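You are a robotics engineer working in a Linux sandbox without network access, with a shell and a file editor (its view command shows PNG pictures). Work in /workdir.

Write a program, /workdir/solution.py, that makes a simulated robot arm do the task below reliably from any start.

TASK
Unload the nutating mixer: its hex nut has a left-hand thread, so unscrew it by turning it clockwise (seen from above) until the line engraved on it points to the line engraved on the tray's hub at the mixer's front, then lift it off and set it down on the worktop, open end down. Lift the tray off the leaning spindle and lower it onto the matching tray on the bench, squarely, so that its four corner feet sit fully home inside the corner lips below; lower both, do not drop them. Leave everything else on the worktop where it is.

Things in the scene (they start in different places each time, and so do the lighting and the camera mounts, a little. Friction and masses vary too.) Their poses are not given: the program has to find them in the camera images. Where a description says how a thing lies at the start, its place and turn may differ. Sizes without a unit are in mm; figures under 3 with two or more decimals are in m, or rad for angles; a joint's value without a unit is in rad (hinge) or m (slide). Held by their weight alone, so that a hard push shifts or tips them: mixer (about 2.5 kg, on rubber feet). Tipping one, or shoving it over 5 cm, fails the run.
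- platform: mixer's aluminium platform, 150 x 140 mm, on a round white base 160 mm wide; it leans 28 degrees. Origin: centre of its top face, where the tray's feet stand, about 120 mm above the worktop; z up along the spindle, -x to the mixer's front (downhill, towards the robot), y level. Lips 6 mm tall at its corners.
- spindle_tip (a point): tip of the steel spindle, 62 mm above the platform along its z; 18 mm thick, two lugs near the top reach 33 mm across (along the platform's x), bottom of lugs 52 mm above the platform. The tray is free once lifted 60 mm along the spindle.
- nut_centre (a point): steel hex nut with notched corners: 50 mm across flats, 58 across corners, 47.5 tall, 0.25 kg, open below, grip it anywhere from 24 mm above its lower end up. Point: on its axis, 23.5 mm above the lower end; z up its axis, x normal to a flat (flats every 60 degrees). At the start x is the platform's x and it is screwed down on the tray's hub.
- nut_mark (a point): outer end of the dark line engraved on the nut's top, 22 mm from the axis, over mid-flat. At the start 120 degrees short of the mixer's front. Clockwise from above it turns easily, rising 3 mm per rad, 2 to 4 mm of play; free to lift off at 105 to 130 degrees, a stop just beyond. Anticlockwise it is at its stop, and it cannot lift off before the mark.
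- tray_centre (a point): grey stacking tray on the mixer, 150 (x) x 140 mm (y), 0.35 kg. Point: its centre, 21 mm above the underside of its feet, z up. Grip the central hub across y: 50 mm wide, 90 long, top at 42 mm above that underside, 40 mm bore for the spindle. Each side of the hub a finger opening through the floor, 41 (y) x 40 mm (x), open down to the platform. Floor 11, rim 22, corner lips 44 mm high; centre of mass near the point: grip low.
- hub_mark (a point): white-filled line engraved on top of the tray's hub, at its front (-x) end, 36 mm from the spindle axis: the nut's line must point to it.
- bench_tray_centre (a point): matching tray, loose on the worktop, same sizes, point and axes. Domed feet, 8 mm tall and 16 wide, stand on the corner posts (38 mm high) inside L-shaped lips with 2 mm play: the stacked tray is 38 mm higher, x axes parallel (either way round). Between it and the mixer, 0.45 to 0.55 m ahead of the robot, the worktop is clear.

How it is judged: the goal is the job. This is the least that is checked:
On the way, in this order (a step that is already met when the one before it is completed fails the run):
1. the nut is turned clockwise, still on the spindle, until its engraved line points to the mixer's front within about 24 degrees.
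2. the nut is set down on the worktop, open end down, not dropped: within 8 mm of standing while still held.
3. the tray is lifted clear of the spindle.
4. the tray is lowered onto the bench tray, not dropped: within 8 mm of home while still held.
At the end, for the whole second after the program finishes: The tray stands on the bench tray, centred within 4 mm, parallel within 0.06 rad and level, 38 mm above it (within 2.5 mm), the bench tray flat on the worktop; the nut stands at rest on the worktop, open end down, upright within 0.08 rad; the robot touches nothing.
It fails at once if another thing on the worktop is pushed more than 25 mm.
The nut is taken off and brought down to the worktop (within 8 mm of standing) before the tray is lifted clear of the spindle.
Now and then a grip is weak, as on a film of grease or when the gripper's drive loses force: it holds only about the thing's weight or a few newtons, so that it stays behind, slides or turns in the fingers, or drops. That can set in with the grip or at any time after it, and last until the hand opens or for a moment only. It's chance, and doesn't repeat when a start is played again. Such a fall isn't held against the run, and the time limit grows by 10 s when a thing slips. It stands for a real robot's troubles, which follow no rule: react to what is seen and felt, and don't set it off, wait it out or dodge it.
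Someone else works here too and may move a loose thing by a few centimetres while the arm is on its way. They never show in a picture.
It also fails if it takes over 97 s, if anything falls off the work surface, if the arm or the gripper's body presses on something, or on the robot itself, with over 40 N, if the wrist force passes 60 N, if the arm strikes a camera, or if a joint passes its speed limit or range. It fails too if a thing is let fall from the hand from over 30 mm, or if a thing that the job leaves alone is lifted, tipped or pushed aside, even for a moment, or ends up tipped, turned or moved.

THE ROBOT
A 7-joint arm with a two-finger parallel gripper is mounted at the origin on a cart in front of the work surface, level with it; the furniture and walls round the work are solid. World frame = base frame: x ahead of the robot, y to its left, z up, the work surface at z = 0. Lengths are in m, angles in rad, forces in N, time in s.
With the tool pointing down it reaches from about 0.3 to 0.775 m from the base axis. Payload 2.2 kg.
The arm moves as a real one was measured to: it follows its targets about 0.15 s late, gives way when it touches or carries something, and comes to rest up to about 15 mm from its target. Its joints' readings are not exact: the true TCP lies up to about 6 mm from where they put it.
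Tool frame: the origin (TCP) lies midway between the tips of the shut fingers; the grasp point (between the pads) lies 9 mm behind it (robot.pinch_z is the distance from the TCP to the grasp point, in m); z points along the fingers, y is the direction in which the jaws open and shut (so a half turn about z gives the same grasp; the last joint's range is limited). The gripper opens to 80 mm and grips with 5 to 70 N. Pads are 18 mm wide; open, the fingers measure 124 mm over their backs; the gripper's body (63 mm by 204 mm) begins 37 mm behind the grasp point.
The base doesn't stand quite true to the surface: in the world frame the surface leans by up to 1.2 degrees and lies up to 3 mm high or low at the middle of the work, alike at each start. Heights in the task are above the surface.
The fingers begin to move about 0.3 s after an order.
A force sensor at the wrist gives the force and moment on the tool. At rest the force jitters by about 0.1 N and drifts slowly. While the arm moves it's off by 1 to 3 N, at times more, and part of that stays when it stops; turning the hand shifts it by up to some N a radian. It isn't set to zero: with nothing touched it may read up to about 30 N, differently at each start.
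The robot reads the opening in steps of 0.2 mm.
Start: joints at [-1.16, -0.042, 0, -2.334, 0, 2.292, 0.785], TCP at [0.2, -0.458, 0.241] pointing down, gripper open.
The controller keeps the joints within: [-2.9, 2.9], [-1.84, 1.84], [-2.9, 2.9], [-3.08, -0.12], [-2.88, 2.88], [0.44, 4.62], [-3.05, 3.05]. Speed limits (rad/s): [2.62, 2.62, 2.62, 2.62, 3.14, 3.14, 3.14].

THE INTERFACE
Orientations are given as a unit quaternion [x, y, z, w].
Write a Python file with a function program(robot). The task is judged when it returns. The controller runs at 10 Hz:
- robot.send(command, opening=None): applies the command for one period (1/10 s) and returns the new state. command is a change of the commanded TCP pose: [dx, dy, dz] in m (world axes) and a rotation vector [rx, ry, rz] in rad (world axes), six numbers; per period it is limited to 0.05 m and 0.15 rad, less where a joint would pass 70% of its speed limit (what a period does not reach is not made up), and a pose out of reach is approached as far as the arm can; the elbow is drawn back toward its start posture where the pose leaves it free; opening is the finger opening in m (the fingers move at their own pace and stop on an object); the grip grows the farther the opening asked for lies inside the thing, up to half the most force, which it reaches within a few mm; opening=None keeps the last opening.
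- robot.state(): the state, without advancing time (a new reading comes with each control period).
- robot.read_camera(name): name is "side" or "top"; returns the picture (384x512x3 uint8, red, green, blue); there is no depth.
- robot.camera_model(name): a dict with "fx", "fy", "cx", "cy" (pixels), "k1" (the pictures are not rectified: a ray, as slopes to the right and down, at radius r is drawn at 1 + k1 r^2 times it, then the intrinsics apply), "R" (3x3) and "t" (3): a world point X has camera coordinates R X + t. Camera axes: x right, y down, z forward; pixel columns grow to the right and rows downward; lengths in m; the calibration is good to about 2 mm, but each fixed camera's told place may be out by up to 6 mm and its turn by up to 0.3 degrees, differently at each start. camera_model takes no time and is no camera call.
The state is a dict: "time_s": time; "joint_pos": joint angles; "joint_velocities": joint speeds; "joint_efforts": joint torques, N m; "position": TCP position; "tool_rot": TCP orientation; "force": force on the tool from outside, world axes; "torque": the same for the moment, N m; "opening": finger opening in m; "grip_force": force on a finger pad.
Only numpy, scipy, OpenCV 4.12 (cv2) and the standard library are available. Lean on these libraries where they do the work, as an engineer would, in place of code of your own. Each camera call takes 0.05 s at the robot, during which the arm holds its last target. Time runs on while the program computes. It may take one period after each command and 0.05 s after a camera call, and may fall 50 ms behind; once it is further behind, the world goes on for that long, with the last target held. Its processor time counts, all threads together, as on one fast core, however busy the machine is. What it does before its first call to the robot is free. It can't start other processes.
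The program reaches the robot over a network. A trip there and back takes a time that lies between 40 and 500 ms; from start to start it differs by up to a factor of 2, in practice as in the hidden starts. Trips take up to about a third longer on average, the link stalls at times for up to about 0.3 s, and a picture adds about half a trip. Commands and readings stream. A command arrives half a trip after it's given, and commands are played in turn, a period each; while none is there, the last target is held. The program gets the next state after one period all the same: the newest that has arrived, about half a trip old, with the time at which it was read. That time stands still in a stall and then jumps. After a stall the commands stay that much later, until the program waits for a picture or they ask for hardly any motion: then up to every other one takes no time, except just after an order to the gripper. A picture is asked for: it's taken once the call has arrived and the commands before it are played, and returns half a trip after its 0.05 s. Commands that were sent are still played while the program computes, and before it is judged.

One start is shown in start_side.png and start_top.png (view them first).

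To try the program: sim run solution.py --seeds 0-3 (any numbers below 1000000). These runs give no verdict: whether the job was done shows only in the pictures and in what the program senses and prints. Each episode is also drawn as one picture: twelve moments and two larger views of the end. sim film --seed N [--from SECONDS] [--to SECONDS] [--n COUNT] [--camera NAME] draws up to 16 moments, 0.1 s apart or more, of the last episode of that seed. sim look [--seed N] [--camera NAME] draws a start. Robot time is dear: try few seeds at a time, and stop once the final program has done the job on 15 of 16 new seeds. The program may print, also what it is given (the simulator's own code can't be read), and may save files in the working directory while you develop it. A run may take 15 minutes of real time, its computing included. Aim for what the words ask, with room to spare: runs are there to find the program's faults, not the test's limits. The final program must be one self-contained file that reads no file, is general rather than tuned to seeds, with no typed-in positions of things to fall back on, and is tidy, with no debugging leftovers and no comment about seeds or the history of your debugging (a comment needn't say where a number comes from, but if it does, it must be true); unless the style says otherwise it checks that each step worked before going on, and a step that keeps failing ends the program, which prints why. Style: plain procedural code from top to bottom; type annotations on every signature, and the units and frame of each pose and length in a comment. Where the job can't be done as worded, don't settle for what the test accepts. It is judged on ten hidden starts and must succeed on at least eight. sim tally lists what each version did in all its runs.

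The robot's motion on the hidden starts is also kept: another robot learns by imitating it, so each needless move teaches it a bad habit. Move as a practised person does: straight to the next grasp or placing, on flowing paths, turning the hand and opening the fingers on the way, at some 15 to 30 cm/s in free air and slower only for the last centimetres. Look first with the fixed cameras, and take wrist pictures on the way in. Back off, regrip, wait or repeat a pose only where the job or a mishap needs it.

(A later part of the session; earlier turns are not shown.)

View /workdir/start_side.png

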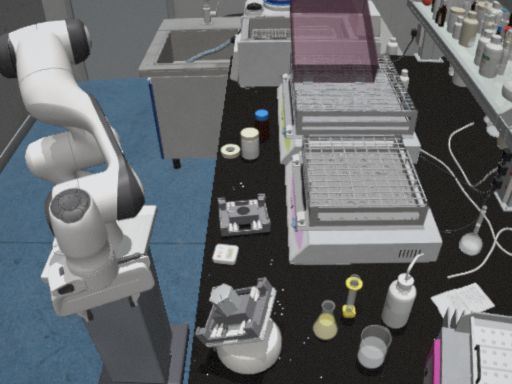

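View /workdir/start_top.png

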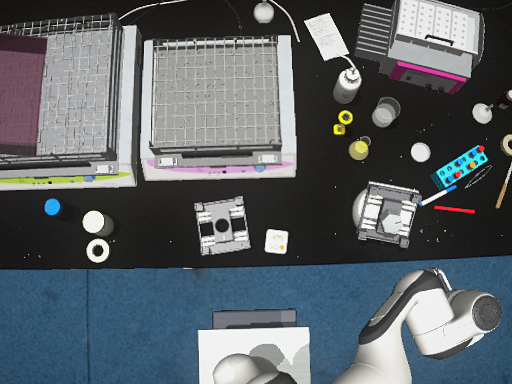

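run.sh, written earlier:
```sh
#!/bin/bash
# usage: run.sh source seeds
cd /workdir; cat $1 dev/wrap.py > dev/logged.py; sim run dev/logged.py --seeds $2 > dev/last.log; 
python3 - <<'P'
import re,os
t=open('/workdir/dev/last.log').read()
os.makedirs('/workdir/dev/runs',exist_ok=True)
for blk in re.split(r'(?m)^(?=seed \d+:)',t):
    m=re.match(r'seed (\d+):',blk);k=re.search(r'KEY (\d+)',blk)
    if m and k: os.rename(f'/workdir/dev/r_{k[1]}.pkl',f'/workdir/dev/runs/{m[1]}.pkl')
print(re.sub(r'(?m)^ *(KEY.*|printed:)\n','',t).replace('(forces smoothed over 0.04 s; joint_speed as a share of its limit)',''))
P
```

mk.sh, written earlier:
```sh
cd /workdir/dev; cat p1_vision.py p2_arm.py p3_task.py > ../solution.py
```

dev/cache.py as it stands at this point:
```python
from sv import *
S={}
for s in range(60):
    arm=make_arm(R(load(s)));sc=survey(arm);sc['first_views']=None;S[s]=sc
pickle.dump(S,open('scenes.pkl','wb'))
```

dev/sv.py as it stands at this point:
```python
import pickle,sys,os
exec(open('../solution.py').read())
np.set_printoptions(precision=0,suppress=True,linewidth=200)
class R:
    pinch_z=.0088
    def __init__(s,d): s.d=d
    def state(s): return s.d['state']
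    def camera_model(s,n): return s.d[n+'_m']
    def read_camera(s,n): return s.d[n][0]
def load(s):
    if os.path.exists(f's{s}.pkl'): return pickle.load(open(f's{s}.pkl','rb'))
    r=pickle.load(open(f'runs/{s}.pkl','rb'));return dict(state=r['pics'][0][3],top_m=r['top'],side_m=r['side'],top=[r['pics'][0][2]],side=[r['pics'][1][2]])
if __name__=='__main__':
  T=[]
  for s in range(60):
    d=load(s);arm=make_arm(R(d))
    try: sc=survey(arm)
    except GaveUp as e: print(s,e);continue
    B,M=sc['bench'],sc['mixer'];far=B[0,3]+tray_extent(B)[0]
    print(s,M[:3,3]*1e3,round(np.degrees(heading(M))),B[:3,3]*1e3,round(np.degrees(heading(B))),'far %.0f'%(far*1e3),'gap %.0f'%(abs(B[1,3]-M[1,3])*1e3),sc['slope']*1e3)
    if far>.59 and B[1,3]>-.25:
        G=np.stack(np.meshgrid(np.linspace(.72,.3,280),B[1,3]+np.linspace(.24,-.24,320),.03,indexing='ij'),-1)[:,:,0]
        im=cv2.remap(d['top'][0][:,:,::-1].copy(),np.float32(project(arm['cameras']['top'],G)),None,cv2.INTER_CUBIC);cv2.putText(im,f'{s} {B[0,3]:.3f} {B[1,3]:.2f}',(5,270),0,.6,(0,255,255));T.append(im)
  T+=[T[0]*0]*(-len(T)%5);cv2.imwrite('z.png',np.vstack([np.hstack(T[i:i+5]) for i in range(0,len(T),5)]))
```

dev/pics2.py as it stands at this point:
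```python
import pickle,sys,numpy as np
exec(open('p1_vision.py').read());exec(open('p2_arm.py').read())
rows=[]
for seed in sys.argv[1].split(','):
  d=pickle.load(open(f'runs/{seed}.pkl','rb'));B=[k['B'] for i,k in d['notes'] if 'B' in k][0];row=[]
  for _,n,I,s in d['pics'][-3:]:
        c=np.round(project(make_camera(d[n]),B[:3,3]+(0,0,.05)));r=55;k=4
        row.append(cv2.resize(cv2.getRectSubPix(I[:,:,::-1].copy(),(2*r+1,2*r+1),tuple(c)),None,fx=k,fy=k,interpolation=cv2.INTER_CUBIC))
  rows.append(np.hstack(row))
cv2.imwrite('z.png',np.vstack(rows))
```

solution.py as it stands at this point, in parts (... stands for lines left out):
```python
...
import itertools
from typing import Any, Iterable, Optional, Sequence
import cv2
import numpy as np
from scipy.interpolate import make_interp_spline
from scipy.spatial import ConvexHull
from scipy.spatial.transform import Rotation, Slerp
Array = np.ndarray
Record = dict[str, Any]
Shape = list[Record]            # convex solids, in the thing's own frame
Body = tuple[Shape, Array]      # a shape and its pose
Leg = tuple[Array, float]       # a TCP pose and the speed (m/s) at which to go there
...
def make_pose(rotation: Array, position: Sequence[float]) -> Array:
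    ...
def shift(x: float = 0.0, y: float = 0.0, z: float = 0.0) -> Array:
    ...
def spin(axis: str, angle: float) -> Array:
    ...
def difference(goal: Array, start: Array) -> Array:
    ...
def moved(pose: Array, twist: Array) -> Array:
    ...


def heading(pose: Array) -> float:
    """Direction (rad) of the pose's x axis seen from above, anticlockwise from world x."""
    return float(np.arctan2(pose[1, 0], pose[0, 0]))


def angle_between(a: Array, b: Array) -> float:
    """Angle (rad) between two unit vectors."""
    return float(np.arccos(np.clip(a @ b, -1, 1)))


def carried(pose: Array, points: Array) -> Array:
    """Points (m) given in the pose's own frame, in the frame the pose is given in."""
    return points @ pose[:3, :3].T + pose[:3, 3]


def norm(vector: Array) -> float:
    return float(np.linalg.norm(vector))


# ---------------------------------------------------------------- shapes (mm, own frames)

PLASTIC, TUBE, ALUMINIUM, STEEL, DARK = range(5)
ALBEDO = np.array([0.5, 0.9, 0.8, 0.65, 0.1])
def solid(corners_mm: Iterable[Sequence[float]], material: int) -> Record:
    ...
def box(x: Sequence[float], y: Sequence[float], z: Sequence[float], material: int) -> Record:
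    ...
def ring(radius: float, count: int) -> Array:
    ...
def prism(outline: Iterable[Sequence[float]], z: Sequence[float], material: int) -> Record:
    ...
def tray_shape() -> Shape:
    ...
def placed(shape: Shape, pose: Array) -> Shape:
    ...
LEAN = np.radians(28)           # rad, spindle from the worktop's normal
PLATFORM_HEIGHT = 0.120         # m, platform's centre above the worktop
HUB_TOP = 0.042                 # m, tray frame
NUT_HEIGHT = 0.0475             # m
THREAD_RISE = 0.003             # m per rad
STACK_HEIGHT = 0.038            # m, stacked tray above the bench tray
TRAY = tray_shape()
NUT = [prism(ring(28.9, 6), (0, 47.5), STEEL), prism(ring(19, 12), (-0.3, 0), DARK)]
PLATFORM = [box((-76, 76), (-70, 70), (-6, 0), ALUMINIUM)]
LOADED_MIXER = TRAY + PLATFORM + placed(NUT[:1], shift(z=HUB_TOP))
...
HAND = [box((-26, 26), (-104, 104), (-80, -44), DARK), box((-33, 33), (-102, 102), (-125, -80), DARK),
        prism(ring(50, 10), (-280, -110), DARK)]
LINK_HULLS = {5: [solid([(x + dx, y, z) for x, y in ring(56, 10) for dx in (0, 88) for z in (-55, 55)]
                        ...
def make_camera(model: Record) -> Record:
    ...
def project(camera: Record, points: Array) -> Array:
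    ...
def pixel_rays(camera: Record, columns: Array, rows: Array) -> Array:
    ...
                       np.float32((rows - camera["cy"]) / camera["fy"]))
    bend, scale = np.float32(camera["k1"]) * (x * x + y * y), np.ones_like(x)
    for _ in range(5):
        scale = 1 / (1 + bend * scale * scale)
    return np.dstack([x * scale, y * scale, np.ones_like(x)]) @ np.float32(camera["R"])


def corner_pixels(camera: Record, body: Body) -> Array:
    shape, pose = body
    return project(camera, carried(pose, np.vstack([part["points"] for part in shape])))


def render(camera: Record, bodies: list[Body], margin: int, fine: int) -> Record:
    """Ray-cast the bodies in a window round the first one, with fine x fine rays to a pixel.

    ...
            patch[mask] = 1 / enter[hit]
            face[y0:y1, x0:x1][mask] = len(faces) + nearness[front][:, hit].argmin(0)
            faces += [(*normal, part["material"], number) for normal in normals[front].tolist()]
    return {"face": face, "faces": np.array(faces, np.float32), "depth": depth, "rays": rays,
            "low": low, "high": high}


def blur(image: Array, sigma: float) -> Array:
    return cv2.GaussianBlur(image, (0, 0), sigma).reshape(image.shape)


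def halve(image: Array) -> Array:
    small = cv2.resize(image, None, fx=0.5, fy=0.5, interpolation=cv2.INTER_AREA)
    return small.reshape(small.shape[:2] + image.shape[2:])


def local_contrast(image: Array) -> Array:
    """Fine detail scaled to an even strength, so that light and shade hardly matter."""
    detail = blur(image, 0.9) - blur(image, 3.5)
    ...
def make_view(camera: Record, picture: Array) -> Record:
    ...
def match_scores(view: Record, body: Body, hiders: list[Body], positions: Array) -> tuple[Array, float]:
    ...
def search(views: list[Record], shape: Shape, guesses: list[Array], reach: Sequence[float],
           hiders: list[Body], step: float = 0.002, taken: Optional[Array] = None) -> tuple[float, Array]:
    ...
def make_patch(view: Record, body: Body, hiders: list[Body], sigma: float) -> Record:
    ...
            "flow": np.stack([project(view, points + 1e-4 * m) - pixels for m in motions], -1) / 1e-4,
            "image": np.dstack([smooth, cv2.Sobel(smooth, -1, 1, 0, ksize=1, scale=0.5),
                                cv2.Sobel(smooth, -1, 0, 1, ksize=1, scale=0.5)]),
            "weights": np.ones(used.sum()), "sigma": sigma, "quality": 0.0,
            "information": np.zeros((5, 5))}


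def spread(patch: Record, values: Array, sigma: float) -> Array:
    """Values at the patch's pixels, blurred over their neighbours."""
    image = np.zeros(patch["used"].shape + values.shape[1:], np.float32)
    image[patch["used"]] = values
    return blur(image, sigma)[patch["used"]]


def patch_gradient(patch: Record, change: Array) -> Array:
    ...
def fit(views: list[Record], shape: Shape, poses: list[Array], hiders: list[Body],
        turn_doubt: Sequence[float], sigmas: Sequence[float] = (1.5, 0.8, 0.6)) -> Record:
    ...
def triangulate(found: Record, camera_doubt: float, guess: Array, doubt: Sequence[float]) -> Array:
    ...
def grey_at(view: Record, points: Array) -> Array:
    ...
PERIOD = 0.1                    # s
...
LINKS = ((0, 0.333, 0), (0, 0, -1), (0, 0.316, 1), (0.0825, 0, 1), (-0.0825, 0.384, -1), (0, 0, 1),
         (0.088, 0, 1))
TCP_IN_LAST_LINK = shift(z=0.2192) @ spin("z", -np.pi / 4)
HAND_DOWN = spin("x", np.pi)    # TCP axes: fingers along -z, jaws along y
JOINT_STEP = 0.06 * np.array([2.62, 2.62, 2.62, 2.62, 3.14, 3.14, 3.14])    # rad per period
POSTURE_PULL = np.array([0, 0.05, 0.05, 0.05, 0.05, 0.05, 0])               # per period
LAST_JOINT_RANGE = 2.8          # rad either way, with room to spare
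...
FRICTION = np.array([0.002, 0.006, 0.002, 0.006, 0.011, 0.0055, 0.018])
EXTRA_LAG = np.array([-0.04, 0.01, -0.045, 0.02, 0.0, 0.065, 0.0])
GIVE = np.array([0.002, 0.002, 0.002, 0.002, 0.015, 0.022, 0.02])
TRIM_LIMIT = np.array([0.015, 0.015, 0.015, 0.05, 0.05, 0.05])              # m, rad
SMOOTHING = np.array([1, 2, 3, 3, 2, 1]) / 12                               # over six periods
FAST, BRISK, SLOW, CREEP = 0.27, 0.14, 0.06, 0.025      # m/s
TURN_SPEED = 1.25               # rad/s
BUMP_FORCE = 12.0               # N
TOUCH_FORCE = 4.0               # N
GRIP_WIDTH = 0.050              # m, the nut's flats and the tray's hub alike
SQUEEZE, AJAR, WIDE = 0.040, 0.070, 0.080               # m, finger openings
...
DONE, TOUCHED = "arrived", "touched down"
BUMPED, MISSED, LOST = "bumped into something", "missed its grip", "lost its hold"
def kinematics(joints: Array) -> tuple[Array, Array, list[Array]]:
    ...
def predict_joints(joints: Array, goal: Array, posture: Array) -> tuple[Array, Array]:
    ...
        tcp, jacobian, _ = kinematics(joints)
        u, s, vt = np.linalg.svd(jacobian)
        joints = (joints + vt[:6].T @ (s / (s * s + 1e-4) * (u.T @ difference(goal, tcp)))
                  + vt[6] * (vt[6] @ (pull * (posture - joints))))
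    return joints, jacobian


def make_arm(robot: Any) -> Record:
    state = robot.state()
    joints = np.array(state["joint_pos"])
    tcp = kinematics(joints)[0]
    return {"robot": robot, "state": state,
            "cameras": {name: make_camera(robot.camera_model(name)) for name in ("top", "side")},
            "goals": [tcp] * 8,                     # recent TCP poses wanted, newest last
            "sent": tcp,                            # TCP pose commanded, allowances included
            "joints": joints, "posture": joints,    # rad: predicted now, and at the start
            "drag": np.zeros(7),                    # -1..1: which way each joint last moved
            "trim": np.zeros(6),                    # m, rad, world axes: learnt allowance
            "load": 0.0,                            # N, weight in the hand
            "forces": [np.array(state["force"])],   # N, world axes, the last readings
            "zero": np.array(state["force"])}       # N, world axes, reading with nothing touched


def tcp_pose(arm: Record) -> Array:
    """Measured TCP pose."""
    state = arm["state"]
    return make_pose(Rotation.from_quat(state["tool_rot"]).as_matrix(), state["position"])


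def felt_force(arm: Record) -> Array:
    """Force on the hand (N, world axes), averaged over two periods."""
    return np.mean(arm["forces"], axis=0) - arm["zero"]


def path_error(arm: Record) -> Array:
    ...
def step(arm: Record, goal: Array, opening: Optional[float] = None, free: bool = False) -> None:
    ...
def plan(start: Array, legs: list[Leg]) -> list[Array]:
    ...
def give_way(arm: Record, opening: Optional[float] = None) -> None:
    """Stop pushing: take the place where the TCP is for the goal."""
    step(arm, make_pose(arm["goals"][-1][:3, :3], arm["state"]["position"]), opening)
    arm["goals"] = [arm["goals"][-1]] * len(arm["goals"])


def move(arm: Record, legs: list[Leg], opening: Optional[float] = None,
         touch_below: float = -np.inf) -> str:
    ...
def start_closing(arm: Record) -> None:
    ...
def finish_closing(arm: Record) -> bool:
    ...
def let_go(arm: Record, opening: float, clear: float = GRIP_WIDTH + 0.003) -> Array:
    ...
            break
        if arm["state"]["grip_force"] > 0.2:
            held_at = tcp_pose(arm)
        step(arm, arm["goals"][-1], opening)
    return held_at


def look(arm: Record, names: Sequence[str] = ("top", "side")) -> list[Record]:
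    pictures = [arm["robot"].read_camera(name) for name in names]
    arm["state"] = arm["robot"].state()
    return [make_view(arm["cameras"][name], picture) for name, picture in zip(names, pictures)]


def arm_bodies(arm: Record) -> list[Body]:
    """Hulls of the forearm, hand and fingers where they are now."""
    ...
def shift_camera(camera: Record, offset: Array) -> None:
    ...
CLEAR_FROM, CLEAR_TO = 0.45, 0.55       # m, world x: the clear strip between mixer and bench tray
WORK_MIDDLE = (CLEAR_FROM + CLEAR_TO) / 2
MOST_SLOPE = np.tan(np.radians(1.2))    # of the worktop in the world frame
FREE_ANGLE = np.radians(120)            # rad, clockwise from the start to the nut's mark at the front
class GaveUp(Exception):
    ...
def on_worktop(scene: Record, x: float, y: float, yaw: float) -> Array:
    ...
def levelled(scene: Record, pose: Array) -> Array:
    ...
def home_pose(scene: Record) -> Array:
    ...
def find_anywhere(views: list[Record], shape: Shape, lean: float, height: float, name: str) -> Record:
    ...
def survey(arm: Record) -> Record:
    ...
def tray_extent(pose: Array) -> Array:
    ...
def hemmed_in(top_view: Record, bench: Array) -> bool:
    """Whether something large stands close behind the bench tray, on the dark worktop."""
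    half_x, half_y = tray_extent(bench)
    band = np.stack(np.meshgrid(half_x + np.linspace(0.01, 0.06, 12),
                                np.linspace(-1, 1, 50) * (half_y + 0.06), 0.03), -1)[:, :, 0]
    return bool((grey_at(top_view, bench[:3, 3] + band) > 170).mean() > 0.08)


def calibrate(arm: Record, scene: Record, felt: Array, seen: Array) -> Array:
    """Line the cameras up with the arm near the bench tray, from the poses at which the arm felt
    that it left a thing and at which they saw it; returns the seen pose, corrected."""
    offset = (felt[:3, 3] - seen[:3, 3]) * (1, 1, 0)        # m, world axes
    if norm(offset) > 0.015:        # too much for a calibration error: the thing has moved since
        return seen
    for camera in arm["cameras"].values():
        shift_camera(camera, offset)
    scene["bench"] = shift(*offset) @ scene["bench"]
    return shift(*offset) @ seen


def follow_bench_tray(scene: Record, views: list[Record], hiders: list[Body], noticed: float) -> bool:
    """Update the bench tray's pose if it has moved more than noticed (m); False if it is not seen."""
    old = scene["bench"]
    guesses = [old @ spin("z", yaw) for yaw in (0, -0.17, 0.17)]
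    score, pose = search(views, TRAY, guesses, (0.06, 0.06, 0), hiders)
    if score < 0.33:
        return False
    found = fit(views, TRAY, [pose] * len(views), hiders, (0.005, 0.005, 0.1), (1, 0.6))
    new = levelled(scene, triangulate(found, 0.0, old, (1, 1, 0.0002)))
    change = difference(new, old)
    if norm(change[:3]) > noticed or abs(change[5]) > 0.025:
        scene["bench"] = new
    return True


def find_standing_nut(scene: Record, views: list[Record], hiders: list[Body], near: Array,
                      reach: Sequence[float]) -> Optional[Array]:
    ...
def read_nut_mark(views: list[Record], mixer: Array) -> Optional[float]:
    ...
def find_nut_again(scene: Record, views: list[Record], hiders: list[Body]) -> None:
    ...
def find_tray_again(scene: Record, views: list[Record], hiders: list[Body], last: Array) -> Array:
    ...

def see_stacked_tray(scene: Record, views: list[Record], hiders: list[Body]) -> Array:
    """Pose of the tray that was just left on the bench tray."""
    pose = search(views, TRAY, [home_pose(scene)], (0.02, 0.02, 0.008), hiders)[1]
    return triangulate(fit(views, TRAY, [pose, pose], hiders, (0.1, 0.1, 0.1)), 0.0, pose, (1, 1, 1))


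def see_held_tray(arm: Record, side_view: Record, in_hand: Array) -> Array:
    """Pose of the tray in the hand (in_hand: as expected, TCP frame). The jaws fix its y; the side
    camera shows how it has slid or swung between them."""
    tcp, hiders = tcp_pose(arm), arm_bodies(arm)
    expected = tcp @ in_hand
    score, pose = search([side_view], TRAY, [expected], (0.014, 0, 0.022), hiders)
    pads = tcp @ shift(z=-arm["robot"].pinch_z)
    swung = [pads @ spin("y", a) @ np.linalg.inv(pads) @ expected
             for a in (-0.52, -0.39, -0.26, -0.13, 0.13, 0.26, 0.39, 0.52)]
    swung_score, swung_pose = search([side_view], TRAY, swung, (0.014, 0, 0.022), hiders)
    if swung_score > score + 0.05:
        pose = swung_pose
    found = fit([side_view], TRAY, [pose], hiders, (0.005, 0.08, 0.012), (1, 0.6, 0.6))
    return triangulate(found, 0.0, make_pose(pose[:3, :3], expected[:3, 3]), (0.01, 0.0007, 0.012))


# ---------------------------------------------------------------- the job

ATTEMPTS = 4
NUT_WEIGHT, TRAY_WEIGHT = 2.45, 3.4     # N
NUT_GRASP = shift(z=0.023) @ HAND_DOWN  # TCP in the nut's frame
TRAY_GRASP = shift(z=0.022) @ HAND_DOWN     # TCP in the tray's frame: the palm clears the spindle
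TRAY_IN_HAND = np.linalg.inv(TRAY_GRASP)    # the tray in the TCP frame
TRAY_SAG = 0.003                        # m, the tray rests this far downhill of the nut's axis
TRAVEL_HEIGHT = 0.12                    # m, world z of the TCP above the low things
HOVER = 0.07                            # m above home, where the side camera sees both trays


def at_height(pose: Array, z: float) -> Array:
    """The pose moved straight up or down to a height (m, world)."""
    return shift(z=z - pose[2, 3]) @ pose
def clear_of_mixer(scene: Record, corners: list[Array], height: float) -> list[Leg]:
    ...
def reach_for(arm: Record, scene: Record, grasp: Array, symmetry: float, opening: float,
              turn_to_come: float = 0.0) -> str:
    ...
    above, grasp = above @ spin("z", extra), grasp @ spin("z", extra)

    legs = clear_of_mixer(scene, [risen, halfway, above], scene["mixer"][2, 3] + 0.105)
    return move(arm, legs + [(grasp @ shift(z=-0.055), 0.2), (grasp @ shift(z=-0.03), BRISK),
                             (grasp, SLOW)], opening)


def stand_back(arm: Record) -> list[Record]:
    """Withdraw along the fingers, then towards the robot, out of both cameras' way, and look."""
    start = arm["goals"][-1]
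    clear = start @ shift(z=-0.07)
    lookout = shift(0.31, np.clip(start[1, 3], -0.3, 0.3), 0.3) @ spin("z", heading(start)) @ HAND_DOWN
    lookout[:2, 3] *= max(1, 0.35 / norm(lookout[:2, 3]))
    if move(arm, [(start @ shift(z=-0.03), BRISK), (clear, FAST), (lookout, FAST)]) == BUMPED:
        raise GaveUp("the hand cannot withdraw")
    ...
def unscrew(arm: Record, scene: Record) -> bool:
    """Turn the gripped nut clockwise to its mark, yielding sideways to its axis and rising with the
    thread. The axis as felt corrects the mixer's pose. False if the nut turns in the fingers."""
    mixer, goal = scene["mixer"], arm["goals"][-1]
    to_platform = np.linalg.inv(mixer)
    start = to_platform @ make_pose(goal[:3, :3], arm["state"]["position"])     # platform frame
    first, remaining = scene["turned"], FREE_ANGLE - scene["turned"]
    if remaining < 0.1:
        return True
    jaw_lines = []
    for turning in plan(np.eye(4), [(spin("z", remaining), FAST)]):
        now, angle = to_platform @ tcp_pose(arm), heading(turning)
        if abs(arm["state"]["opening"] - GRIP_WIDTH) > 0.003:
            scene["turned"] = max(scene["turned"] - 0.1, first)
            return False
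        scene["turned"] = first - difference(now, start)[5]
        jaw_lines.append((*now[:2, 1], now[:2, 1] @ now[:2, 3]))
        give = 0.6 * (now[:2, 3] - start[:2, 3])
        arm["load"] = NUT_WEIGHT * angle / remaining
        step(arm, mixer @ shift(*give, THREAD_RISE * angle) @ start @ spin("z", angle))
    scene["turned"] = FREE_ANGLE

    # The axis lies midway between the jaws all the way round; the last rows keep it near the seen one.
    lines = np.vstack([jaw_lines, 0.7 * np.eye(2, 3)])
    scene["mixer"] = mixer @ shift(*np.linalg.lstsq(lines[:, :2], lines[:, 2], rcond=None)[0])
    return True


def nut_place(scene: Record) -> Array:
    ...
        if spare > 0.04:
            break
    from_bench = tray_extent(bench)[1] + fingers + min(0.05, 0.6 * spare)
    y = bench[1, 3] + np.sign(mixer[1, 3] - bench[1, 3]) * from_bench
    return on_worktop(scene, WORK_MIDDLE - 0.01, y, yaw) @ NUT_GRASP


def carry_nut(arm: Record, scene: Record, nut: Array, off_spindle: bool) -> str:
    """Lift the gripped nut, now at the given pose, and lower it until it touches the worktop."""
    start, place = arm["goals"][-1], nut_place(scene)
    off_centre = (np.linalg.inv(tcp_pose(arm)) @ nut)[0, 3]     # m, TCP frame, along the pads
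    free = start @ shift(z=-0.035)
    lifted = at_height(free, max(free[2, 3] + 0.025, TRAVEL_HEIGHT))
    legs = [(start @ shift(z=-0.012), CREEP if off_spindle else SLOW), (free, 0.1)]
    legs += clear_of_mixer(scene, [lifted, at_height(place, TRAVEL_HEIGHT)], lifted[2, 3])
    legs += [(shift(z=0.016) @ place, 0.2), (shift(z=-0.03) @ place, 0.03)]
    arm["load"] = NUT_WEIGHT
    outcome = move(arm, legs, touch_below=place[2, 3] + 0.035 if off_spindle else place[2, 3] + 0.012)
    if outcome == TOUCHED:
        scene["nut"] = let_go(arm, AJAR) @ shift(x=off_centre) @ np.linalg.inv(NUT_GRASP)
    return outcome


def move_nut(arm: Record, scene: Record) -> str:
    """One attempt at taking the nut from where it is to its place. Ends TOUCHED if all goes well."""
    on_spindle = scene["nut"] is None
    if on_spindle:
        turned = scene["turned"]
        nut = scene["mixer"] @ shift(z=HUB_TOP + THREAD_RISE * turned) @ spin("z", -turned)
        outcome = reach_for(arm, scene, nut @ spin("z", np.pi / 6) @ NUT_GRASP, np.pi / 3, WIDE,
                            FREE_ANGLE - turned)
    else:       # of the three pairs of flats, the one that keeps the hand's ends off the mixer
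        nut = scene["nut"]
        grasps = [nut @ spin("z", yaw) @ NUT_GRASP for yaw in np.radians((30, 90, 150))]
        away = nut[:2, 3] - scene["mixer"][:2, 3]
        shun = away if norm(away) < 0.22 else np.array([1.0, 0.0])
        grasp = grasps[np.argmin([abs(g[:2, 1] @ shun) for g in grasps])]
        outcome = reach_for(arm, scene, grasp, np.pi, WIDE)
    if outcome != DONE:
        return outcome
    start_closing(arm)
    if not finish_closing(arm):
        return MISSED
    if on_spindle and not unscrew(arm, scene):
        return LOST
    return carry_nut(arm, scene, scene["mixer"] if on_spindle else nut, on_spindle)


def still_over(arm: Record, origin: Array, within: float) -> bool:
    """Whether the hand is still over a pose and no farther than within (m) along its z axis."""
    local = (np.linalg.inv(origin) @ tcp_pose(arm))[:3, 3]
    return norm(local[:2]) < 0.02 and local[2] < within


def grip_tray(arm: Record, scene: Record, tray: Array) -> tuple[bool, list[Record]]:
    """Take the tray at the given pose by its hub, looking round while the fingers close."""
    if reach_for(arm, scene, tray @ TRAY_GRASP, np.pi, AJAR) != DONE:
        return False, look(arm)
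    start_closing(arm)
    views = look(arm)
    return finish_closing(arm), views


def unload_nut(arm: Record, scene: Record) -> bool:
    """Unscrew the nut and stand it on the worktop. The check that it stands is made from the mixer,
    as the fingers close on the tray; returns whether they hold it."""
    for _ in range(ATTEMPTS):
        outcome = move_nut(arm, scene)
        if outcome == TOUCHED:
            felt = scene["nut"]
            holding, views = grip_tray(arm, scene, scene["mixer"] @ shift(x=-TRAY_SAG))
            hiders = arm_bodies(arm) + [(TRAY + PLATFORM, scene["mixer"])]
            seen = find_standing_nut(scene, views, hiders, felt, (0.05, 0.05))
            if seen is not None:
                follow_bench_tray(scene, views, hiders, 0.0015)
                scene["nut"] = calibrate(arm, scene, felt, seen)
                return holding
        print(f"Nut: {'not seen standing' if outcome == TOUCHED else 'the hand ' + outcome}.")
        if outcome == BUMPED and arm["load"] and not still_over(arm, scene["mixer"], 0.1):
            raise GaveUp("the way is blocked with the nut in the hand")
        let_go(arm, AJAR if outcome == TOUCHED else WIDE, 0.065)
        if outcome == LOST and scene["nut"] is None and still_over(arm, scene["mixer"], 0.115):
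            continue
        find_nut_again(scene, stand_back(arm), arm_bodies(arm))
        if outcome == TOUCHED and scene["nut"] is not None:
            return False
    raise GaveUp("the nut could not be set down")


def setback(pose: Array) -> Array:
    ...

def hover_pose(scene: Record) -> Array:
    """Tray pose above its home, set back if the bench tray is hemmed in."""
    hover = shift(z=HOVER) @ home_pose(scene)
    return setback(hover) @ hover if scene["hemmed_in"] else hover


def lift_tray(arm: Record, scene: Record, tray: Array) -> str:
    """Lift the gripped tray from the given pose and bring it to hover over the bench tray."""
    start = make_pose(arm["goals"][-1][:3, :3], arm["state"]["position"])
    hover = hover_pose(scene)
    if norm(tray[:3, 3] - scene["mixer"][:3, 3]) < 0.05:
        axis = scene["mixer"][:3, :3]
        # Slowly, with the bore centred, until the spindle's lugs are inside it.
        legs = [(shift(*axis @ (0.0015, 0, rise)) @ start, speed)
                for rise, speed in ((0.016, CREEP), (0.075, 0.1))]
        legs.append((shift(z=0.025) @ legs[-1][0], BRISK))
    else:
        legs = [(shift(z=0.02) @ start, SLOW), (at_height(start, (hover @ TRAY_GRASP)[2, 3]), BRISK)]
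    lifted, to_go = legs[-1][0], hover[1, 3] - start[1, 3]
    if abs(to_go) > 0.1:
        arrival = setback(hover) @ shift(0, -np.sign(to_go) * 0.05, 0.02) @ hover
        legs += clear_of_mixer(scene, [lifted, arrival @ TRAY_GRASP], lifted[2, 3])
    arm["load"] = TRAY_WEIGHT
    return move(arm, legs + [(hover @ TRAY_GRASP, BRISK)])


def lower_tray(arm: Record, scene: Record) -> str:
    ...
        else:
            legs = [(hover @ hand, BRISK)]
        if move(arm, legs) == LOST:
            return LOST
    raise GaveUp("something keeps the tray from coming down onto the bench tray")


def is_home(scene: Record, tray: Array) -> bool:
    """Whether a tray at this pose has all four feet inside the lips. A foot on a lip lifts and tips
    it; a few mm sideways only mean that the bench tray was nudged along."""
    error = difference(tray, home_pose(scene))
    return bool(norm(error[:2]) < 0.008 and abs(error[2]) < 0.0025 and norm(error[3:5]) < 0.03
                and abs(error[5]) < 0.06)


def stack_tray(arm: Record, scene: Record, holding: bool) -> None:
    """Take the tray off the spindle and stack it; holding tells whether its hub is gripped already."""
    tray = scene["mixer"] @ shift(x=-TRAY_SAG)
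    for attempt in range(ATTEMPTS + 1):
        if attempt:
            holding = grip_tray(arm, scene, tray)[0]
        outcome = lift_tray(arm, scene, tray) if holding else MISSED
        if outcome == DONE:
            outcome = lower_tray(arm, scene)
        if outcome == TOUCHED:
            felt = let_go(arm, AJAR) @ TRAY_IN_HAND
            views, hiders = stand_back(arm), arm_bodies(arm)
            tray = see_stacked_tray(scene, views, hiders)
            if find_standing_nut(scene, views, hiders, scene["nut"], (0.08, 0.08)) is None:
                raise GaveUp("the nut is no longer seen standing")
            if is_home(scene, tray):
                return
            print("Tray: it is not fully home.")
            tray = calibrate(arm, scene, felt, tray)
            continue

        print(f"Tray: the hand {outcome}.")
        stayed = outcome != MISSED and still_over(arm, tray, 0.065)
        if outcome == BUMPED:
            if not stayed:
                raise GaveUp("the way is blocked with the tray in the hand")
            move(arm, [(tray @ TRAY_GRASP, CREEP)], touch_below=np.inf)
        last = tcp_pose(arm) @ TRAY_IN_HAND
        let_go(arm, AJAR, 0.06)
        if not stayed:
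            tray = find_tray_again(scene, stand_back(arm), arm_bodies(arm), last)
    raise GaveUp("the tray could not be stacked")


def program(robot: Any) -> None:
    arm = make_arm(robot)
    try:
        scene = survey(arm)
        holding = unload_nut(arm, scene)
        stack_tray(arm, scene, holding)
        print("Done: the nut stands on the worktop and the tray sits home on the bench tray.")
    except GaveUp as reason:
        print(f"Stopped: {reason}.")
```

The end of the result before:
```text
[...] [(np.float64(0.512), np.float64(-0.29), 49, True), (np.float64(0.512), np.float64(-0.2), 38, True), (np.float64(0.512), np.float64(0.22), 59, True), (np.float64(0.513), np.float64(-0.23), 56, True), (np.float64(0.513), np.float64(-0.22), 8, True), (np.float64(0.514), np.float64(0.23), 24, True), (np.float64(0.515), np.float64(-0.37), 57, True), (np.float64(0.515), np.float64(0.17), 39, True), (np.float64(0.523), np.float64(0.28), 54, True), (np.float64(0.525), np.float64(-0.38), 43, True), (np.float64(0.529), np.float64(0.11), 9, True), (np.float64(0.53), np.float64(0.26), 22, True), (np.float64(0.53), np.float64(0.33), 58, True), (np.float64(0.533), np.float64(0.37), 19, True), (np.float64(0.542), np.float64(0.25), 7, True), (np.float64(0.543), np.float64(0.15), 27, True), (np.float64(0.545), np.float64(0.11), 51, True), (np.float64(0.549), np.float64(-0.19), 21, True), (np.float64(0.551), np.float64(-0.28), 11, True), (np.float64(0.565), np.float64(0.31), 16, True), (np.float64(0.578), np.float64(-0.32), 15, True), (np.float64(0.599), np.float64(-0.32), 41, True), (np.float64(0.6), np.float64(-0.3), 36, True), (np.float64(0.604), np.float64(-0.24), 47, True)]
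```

```bash
cd /workdir/dev; cat > far.py <<'E'
from sv import *
S=pickle.load(open('scenes.pkl','rb'));T=[]
for s,sc in S.items():
    B=sc['bench']
    if B[0,3]<.522: continue
    d=load(s);arm=make_arm(R(d))
    G=np.stack(np.meshgrid(np.linspace(.74,.3,300),B[1,3]+np.linspace(.22,-.22,300),.03,indexing='ij'),-1)[:,:,0]
    im=cv2.remap(d['top'][0][:,:,::-1].copy(),np.float32(project(arm['cameras']['top'],G)),None,cv2.INTER_CUBIC);cv2.putText(im,f'{s} {B[0,3]:.3f} {B[1,3]:.2f}',(5,290),0,.6,(0,255,255))
    for x in (.57,.40): r=int((.74-x)/.44*300);cv2.line(im,(0,r),(20,r),(0,0,255))
    T.append(im)
T+=[T[0]*0]*(-len(T)%4);cv2.imwrite('z.png',np.vstack([np.hstack(T[i:i+4]) for i in range(0,len(T),4)]))
E
python3 far.py
```

View /workdir/dev/z.png

View /workdir/pics/film_45_16.png

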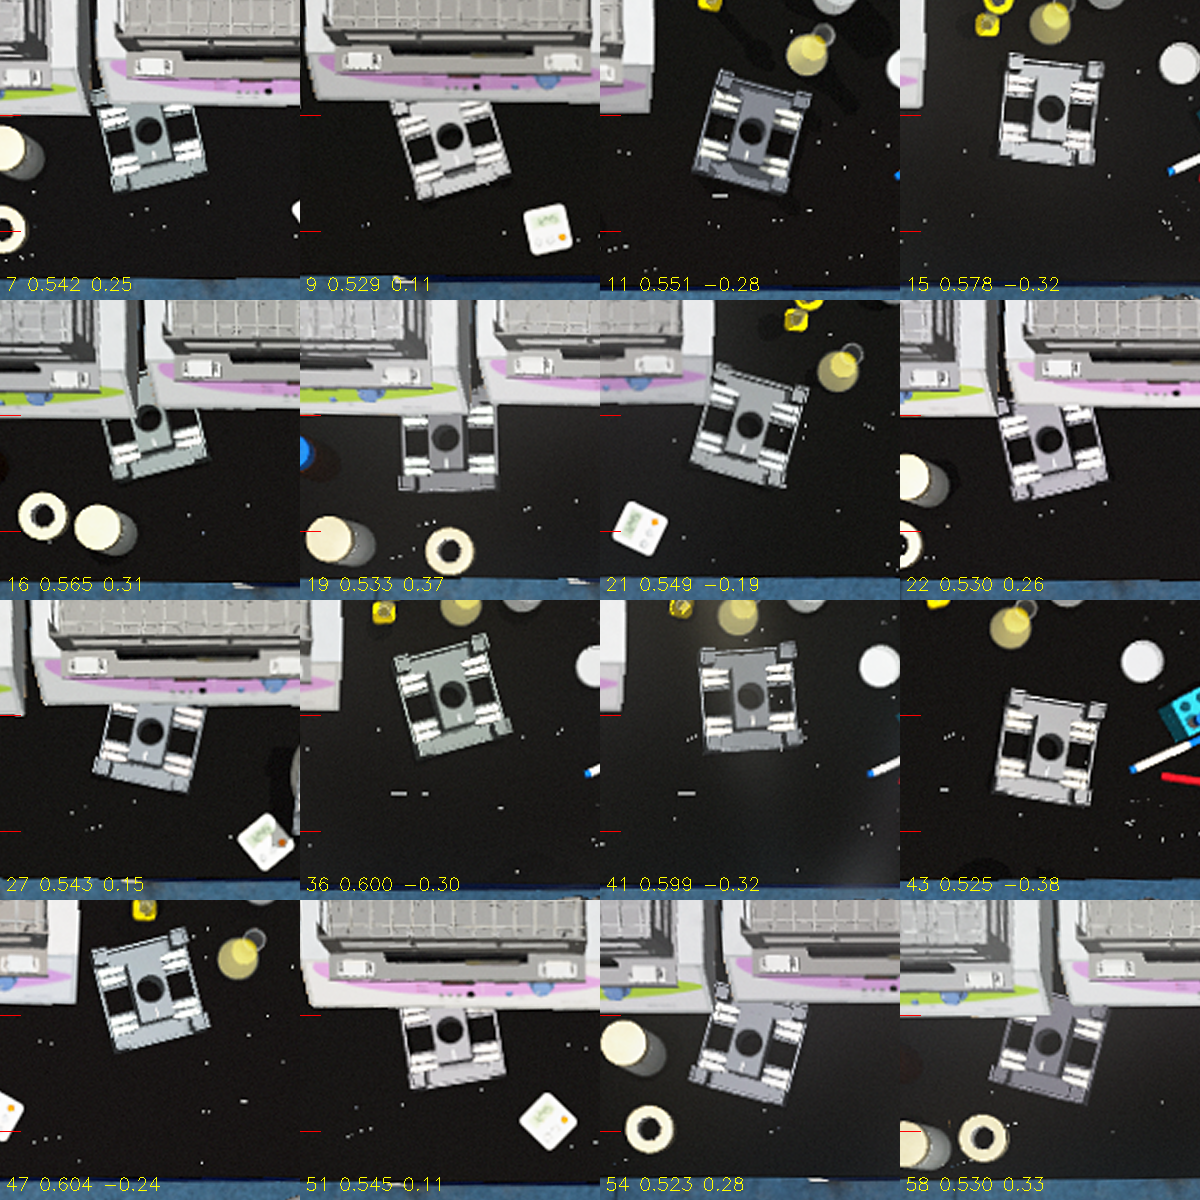

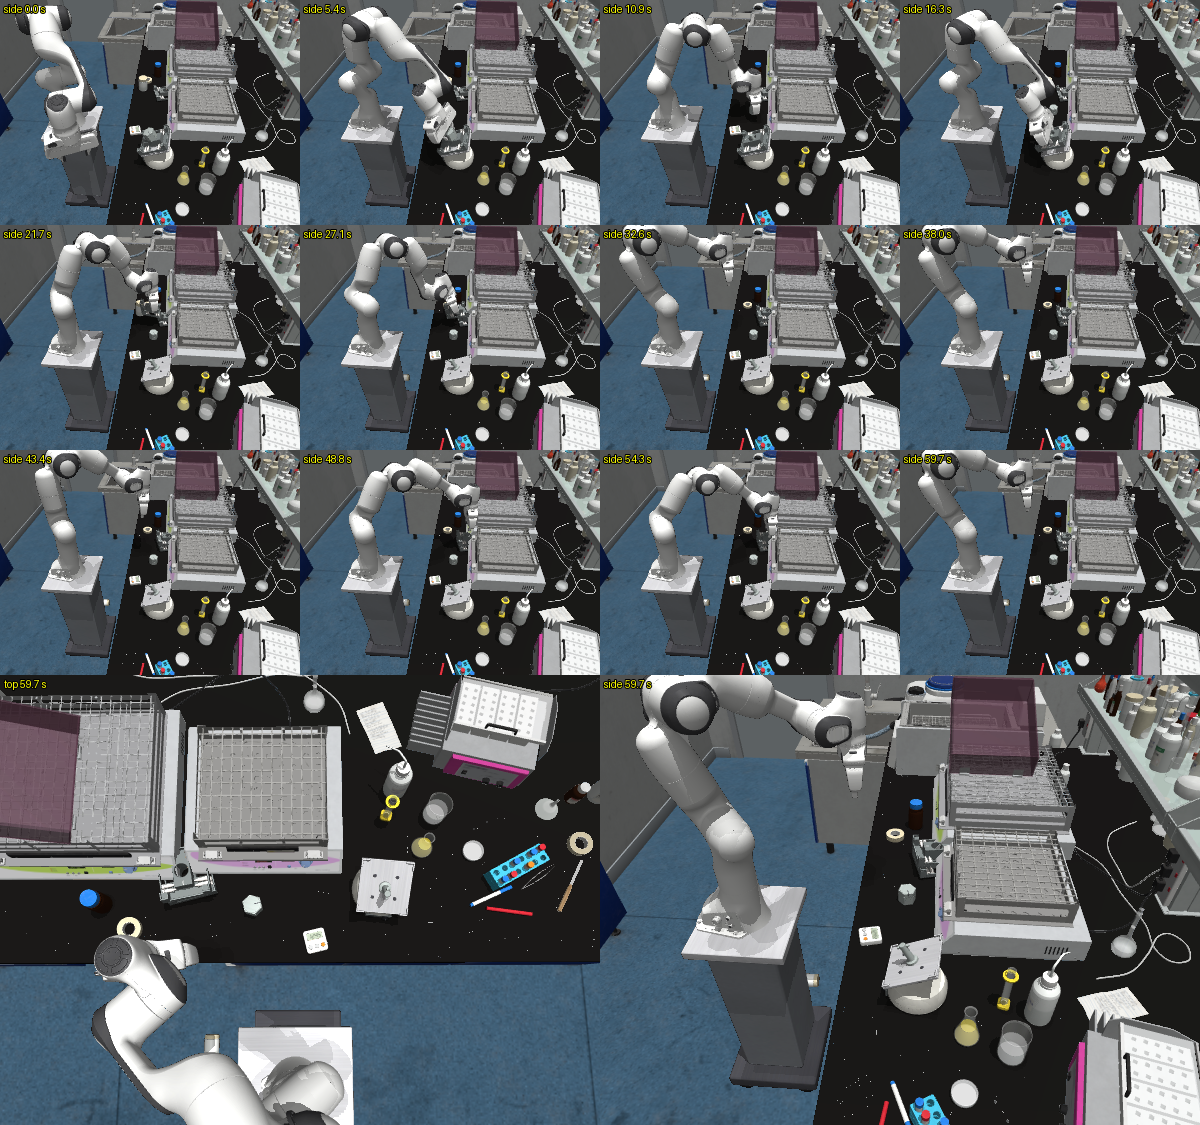

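```bash
cd /workdir/dev; cp p3_task.py old/p3_v9.py; python3 - <<'E'
import re
s=open('p3_task.py').read()
def rep(a,b):
    global s
    assert s.count(a)==1,(s.count(a),a)
    s=s.replace(a,b)
def between(a,b,new):
    global s
    i=s.index(a);j=s.index(b,i);s=s[:i]+new+s[j:]

between('def calibrate(','def follow_bench_tray','''def calibrate(arm: Record, scene: Record, felt: Array, seen: Array) -> Array:
    """Line the cameras up with the arm along the jaws, from the poses at which the arm felt that it
    left a thing near the bench tray and at which they saw it. Returns the seen pose, corrected."""
    jaws = felt[:3, 1] * (1, 1, 0)
    offset = jaws * (jaws @ (felt[:3, 3] - seen[:3, 3]))    # m, world axes
    if norm(felt[:2, 3] - seen[:2, 3]) > 0.016:     # too much for an error: the thing has moved since
        return seen
    for camera in arm["cameras"].values():
        shift_camera(camera, offset)
    scene["bench"] = shift(*offset) @ scene["bench"]
    return shift(*offset) @ seen


''')
between('def see_held_tray(','# ---------------------------------------------------------------- the job','''def see_held_tray(arm: Record, side_view: Record, in_hand: Array) -> Array:
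    """Pose of the tray in the hand (in_hand: as it was gripped, TCP frame). The jaws fix its y; the
    side camera shows how it has slid or swung between them."""
    tcp, hiders = tcp_pose(arm), arm_bodies(arm)
    pads, reach = tcp @ shift(z=-arm["robot"].pinch_z), (0.008, 0, 0.012)
    guesses = [shift(z=-0.003) @ pads @ spin("y", swing) @ np.linalg.inv(pads) @ tcp @ in_hand
               for swing in (0, -0.26, 0.26, -0.39, 0.39, -0.52, 0.52)]
    score, pose = search([side_view], TRAY, guesses[:1], reach, hiders)
    swung_score, swung_pose = search([side_view], TRAY, guesses[1:], reach, hiders)
    if swung_score > score + 0.05:
        pose = swung_pose
    found = fit([side_view], TRAY, [pose], hiders, (0.002, 0.04, 0.008), (1, 0.6, 0.6))
    seen = triangulate(found, 0.0, make_pose(pose[:3, :3], guesses[0][:3, 3]), (0.01, 0.0007, 0.012))
    return seen if norm(difference(seen, pose)[:3]) < 0.01 else pose


''')
between('TRAY_GRASP = shift','TRAVEL_HEIGHT =','')
rep('''The axis as felt corrects the mixer's pose.''','''The axis as felt corrects the mixer's y.''')
rep('''mixer @ shift(*np.linalg.lstsq(lines[:, :2], lines[:, 2], rcond=None)[0])''','''mixer @ shift(y=np.linalg.lstsq(lines[:, :2], lines[:, 2], rcond=None)[0][1])''')
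rep('''def carry_nut(arm: Record, scene: Record, nut: Array, off_spindle: bool) -> str:
    """Lift the gripped nut, now at the given pose, and lower it until it touches the worktop."""''','''def carry_nut(arm: Record, scene: Record, off_spindle: bool) -> str:
    """Lift the gripped nut, take it to its place and lower it until it touches the worktop."""''')
rep('''    off_centre = (np.linalg.inv(tcp_pose(arm)) @ nut)[0, 3]     # m, TCP frame, along the pads
''','')
rep('let_go(arm, AJAR) @ shift(x=off_centre) @ np','let_go(arm, AJAR) @ np')
rep('carry_nut(arm, scene, scene["mixer"] if on_spindle else nut, on_spindle)','carry_nut(arm, scene, on_spindle)')
between('def grip_tray(','def unload_nut','''def tray_grasp(tray: Array) -> Array:
    """TCP pose on the hub of a tray, as low as the palm clears the spindle. Near the robot the hand
    leans a little less than the tray, which keeps the arm out of a singular posture."""
    less = tray[2, 0] * np.interp(norm(tray[:2, 3]), (0.5, 0.56), (0.26, 0))     # rad
    return tray @ shift(z=0.0315) @ spin("y", less) @ shift(z=-0.009) @ HAND_DOWN


def grip_tray(arm: Record, scene: Record, tray: Array) -> tuple[str, list[Record]]:
    """Take the tray at the given pose by its hub, looking round while the fingers close. Tells how
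    it ended, and what was seen."""
    if reach_for(arm, scene, tray_grasp(tray), np.pi, AJAR) == BUMPED:
        return BUMPED, look(arm)
    start_closing(arm)
    views = look(arm)
    return DONE if finish_closing(arm) else MISSED, views


''')
rep('''def unload_nut(arm: Record, scene: Record) -> bool:
    """Unscrew the nut and stand it on the worktop. The check that it stands is made from the mixer,
    as the fingers close on the tray; returns whether they hold it."""''','''def unload_nut(arm: Record, scene: Record) -> Optional[str]:
    """Unscrew the nut and stand it on the worktop. The check that it stands is made from the mixer,
    as the fingers close on the tray; returns how that grip ended, or None if it was given up."""''')
rep('holding, views = grip_tray(arm, scene, scene["mixer"] @ shift(x=-TRAY_SAG))','grip, views = grip_tray(arm, scene, scene["mixer"])')
rep('                return holding','                return grip')
rep('''scene["nut"] is not None:
            return False''','''scene["nut"] is not None:
            return None''')
between('def lift_tray(','def is_home','''def lift_tray(arm: Record, scene: Record, tray: Array, in_hand: Array) -> str:
    """Lift the gripped tray from the given pose and bring it to hover over the bench tray (in_hand:
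    its pose in the TCP frame)."""
    start, hover, hand = felt_pose(arm), hover_pose(scene), np.linalg.inv(in_hand)
    if norm(tray[:3, 3] - scene["mixer"][:3, 3]) < 0.05:
        axis = scene["mixer"][:3, :3]
        # Slowly, with the bore centred, until the spindle's lugs are inside it.
        legs = [(shift(*axis @ (0.0015, 0, rise)) @ start, speed)
                for rise, speed in ((0.016, CREEP), (0.075, 0.1))]
        legs.append((shift(z=0.025) @ legs[-1][0], BRISK))
    else:
        legs = [(shift(z=0.02) @ start, SLOW), (at_height(start, (hover @ hand)[2, 3]), BRISK)]
    lifted, to_go = legs[-1][0], hover[1, 3] - start[1, 3]
    if abs(to_go) > 0.1:
        arrival = setback(hover) @ shift(0, -np.sign(to_go) * 0.05, 0.02) @ hover
        legs += clear_of_mixer(scene, [lifted, arrival @ hand], lifted[2, 3])
    arm["load"] = TRAY_WEIGHT
    return move(arm, legs + [(hover @ hand, BRISK)])


def lower_tray(arm: Record, scene: Record, in_hand: Array) -> str:
    """From the hover, measure both trays and lower the held one until it bears on the other
    (in_hand: its pose in the TCP frame when it was gripped). Ends TOUCHED, or LOST."""
    aside = 0.0     # m, world y: where it comes down, from its home
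    for _ in range(ATTEMPTS):
        step(arm, arm["goals"][-1], free=True)
        side_view = look(arm, ["side"])[0]
        tray = see_held_tray(arm, side_view, in_hand)
        hand = np.linalg.inv(tray) @ tcp_pose(arm)      # the TCP in the tray's frame
        if not follow_bench_tray(scene, [side_view], arm_bodies(arm) + [(TRAY, tray)], 0.003):
            if not follow_bench_tray(scene, stand_back(arm), arm_bodies(arm), 0.0015):
                raise GaveUp("the bench tray is no longer to be seen")
        home, hover = home_pose(scene) @ hand, hover_pose(scene) @ hand     # TCP poses

        legs, error = [(hover, BRISK)], difference(hover, tcp_pose(arm))
        if norm(error[:3]) < 0.05 and norm(error[3:]) < 0.1:
            # Where the bench tray is hemmed in, the tray goes down short of it and slides in low.
            short = shift(hover[0, 3] - home[0, 3], aside) @ home
            outcome = move(arm, [(shift(z=0.045) @ short, 0.1), (shift(z=0.014) @ short, 0.07),
                                 (shift(z=0.013) @ home, 0.05), (shift(z=-0.025) @ home, 0.02)],
                           touch_below=home[2, 3] + 0.04)
            stop = felt_pose(arm)
            miss = difference(stop, home)
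            if outcome == LOST or outcome == TOUCHED and norm(miss[:2]) < 0.01 and miss[2] < 0.022:
                return outcome
            print("Tray: it did not come down onto the bench tray.")
            if norm(miss[:2]) > 0.02:       # something stands under it: try nearer the clear strip
                aside = 0.05 * np.sign(scene["mixer"][1, 3] - home[1, 3])
            height = max(stop[2, 3] + 0.01 * (norm(miss[:2]) > 0.02), home[2, 3] + 0.014)
            legs = [(at_height(stop, height), SLOW), (at_height(short, height), SLOW)] + legs
            give_way(arm)
        if move(arm, legs) == LOST:
            return LOST
    raise GaveUp("something keeps the tray from coming down onto the bench tray")


''')
between('def stack_tray(','def program','''def stack_tray(arm: Record, scene: Record, grip: Optional[str]) -> None:
    """Take the tray off the spindle and stack it; grip is how a grip on it has just ended, if any."""
    tray, bumps = scene["mixer"], 0
    for _ in range(ATTEMPTS + 1):
        outcome, grip = grip or grip_tray(arm, scene, tray)[0], None
        gripped = outcome == DONE
        in_hand = np.linalg.inv(felt_pose(arm)) @ tray      # TCP frame; the jaws centre it in y
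        in_hand[1, 3] = 0.0
        if gripped:
            outcome = lift_tray(arm, scene, tray, in_hand)
        if outcome == DONE:
            outcome = lower_tray(arm, scene, in_hand)
        if outcome == TOUCHED:
            felt = let_go(arm, AJAR) @ in_hand
            views, hiders = stand_back(arm), arm_bodies(arm)
            tray = see_stacked_tray(scene, views, hiders)
            if find_standing_nut(scene, views, hiders, scene["nut"], (0.08, 0.08)) is None:
                raise GaveUp("the nut is no longer seen standing")
            if is_home(scene, tray):
                return
            print("Tray: it is not fully home.")
            tray = calibrate(arm, scene, felt, tray)
            continue

        print(f"Tray: the hand {outcome}.")
        bumps += outcome == BUMPED
        stayed = gripped and still_over(arm, tray, 0.065)
        if gripped and outcome == BUMPED:
            if not stayed:
                raise GaveUp("the way is blocked with the tray in the hand")
            move(arm, [(tray @ np.linalg.inv(in_hand), CREEP)], touch_below=np.inf)
        last = tcp_pose(arm) @ in_hand
        let_go(arm, AJAR, 0.06)
        if bumps > 1:
            stand_back(arm)
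            raise GaveUp("the hand keeps bumping into something at the tray")
        if not stayed:
            tray = find_tray_again(scene, stand_back(arm), arm_bodies(arm), last)
    raise GaveUp("the tray could not be stacked")


''')
rep('''def program(robot: Any) -> None:
''','''def program(robot: Any) -> None:
    """Do the job, or print why it could not be done."""
''')
rep('''        holding = unload_nut(arm, scene)
        stack_tray(arm, scene, holding)''','''        grip = unload_nut(arm, scene)
        stack_tray(arm, scene, grip)''')
rep('''    mixer, goal = scene["mixer"], arm["goals"][-1]
''','''    mixer = scene["mixer"]
''')
rep('''to_platform @ make_pose(goal[:3, :3], arm["state"]["position"])     # platform frame''','''to_platform @ felt_pose(arm)        # platform frame''')
open('p3_task.py','w').write(s)

s=open('p2_arm.py').read()
rep('''def felt_force(''','''def felt_pose(arm: Record) -> Array:
    """TCP pose with the measured position and the orientation that was asked for."""
    return make_pose(arm["goals"][-1][:3, :3], arm["state"]["position"])


def felt_force(''')
rep('''make_pose(arm["goals"][-1][:3, :3], arm["state"]["position"]), opening)''','''felt_pose(arm), opening)''')
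rep('''def make_arm(robot: Any) -> Record:
''','''def make_arm(robot: Any) -> Record:
    """All that is remembered about the robot from one period to the next."""
''')
rep('''-> list[Record]:
    pictures =''','''-> list[Record]:
    """Take a picture with each named camera."""
    pictures =''')
open('p2_arm.py','w').write(s)
s=open('p1_vision.py').read()
rep('''def norm(vector: Array) -> float:
''','''def norm(vector: Array) -> float:
    """Length of a vector, in its own unit."""
''')
rep('''body: Body) -> Array:
    shape, pose = body''','''body: Body) -> Array:
    """Pixels (column, row) of all the body's corners."""
    shape, pose = body''')
rep('''sigma: float) -> Array:
    return cv2.G''','''sigma: float) -> Array:
    """Gaussian blur of sigma pixels."""
    return cv2.G''')
rep('''def halve(image: Array) -> Array:
''','''def halve(image: Array) -> Array:
    """The image at half its size."""
''')
between('def angle_between','def carried','')
open('p1_vision.py','w').write(s)
E
sh mk.sh; grep -n "angle_between\|TRAY_GRASP\|TRAY_IN_HAND\|TRAY_SAG" ../solution.py; ./run.sh solution.py 14,19,27,39 | grep -v drawn
```

```text
seed 14: ran (29.23 s, 1.27 s of it while the program computed)
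  peaks : {'wrist_N': 11.46, 'joint_speed': 0.47}
    0.0 survey M [ 595.7 -198.6  113.7] B [419.7 285.2   4.4] 9 slope [-7.  19.7] hem False
    10.8 move touched down z over end 30.9 [0.5 1.3] [-2.9 -0.3  6.4]
    15.2 calibrate [ 4.5 -3.9  1. ]
    19.5 see_held_tray [-20.1  -2.7 -10.8 -80.3 455.8  23.6]
    21.1 see_held_tray [-3.2 -0.6  6.5  0.1  9.8  5.2]
    22.6 see_held_tray [-2.9 -0.5  2.6  0.1 -9.5  4.7]
    25.2 move touched down z over end 25.7 [0.8 0.9] [-2.7 -1.8  5.7]
    27.4 is_home True [  2.8   0.5   0.6   5.8 -10.5  13.4]
    Done: the nut stands on the worktop and the tray sits home on the bench tray.
seed 19: ran (27.15 s, 1.0 s of it while the program computed)
  peaks : {'wrist_N': 8.37, 'joint_speed': 0.46}
    0.0 survey M [ 471.2 -188.9  115.2] B [532.6 372.    6.8] 1 slope [-3.1 20.7] hem True
    10.6 move touched down z over end 30.0 [-0.9  1.4] [-2.1 -1.4  5.6]
    15.1 calibrate [ 2.9 -4.5  0.4]
    19.6 see_held_tray [-1.9 -0.1 -2.   0.2 21.3  1.6]
    22.9 move touched down z over end 24.2 [1.4 0.8] [-0.8  0.1  4.5]
    25.4 is_home True [ 0.6  1.6 -0.4 -6.5  6.3 10.1]
    Done: the nut stands on the worktop and the tray sits home on the bench tray.
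seed 27: ran (26.09 s, 0.73 s of it while the program computed)
  peaks : {'wrist_N': 14.55, 'joint_speed': 0.5}; upsets: ['bench_tray was moved 32 mm at 8.6 s']
    0.0 survey M [ 465.5 -137.5  118.6] B [543.1 147.8   3.7] -12 slope [-8.3 19.2] hem True
    10.2 move touched down z over end 30.0 [-0.5 -0.1] [-1.3 -0.5  4.4]
    14.8 calibrate [ 0.  -1.5 -2.3]
    18.4 see_held_tray [ 0.5 -0.1 -2.5  0.1 -1.7  0.8]
    21.9 move touched down z over end 21.3 [ 1.7 -0.4] [-0.9 -0.5  5.7]
    24.3 is_home True [-0.2  0.7 -2.   8.9  5.6 10.6]
    Done: the nut stands on the worktop and the tray sits home on the bench tray.
seed 39: ran (30.87 s, 0.98 s of it while the program computed)
  peaks : {'wrist_N': 11.7, 'joint_speed': 0.51}
    0.0 survey M [ 495.3 -122.4  118.1] B [514.9 174.    2.8] -11 slope [-1.8 15.9] hem True
    10.2 move touched down z over end 36.4 [-0.9 -0.6] [-1.   0.3  5.2]
    Nut: not seen standing.
    16.4 find_nut_again 2.0943951023931953 [489.5  38.9   4.8]
    23.3 see_held_tray [ 0.8 -0.2 -1.1  0.2 -4.6  5.8]
    26.5 move touched down z over end 23.2 [ 2.2 -0.4] [-0.6 -0.9  5. ]
    28.9 is_home True [ 0.5 -1.7 -0.7  0.3  9.2 11.2]
    Done: the nut stands on the worktop and the tray sits home on the bench tray.
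4 run
```

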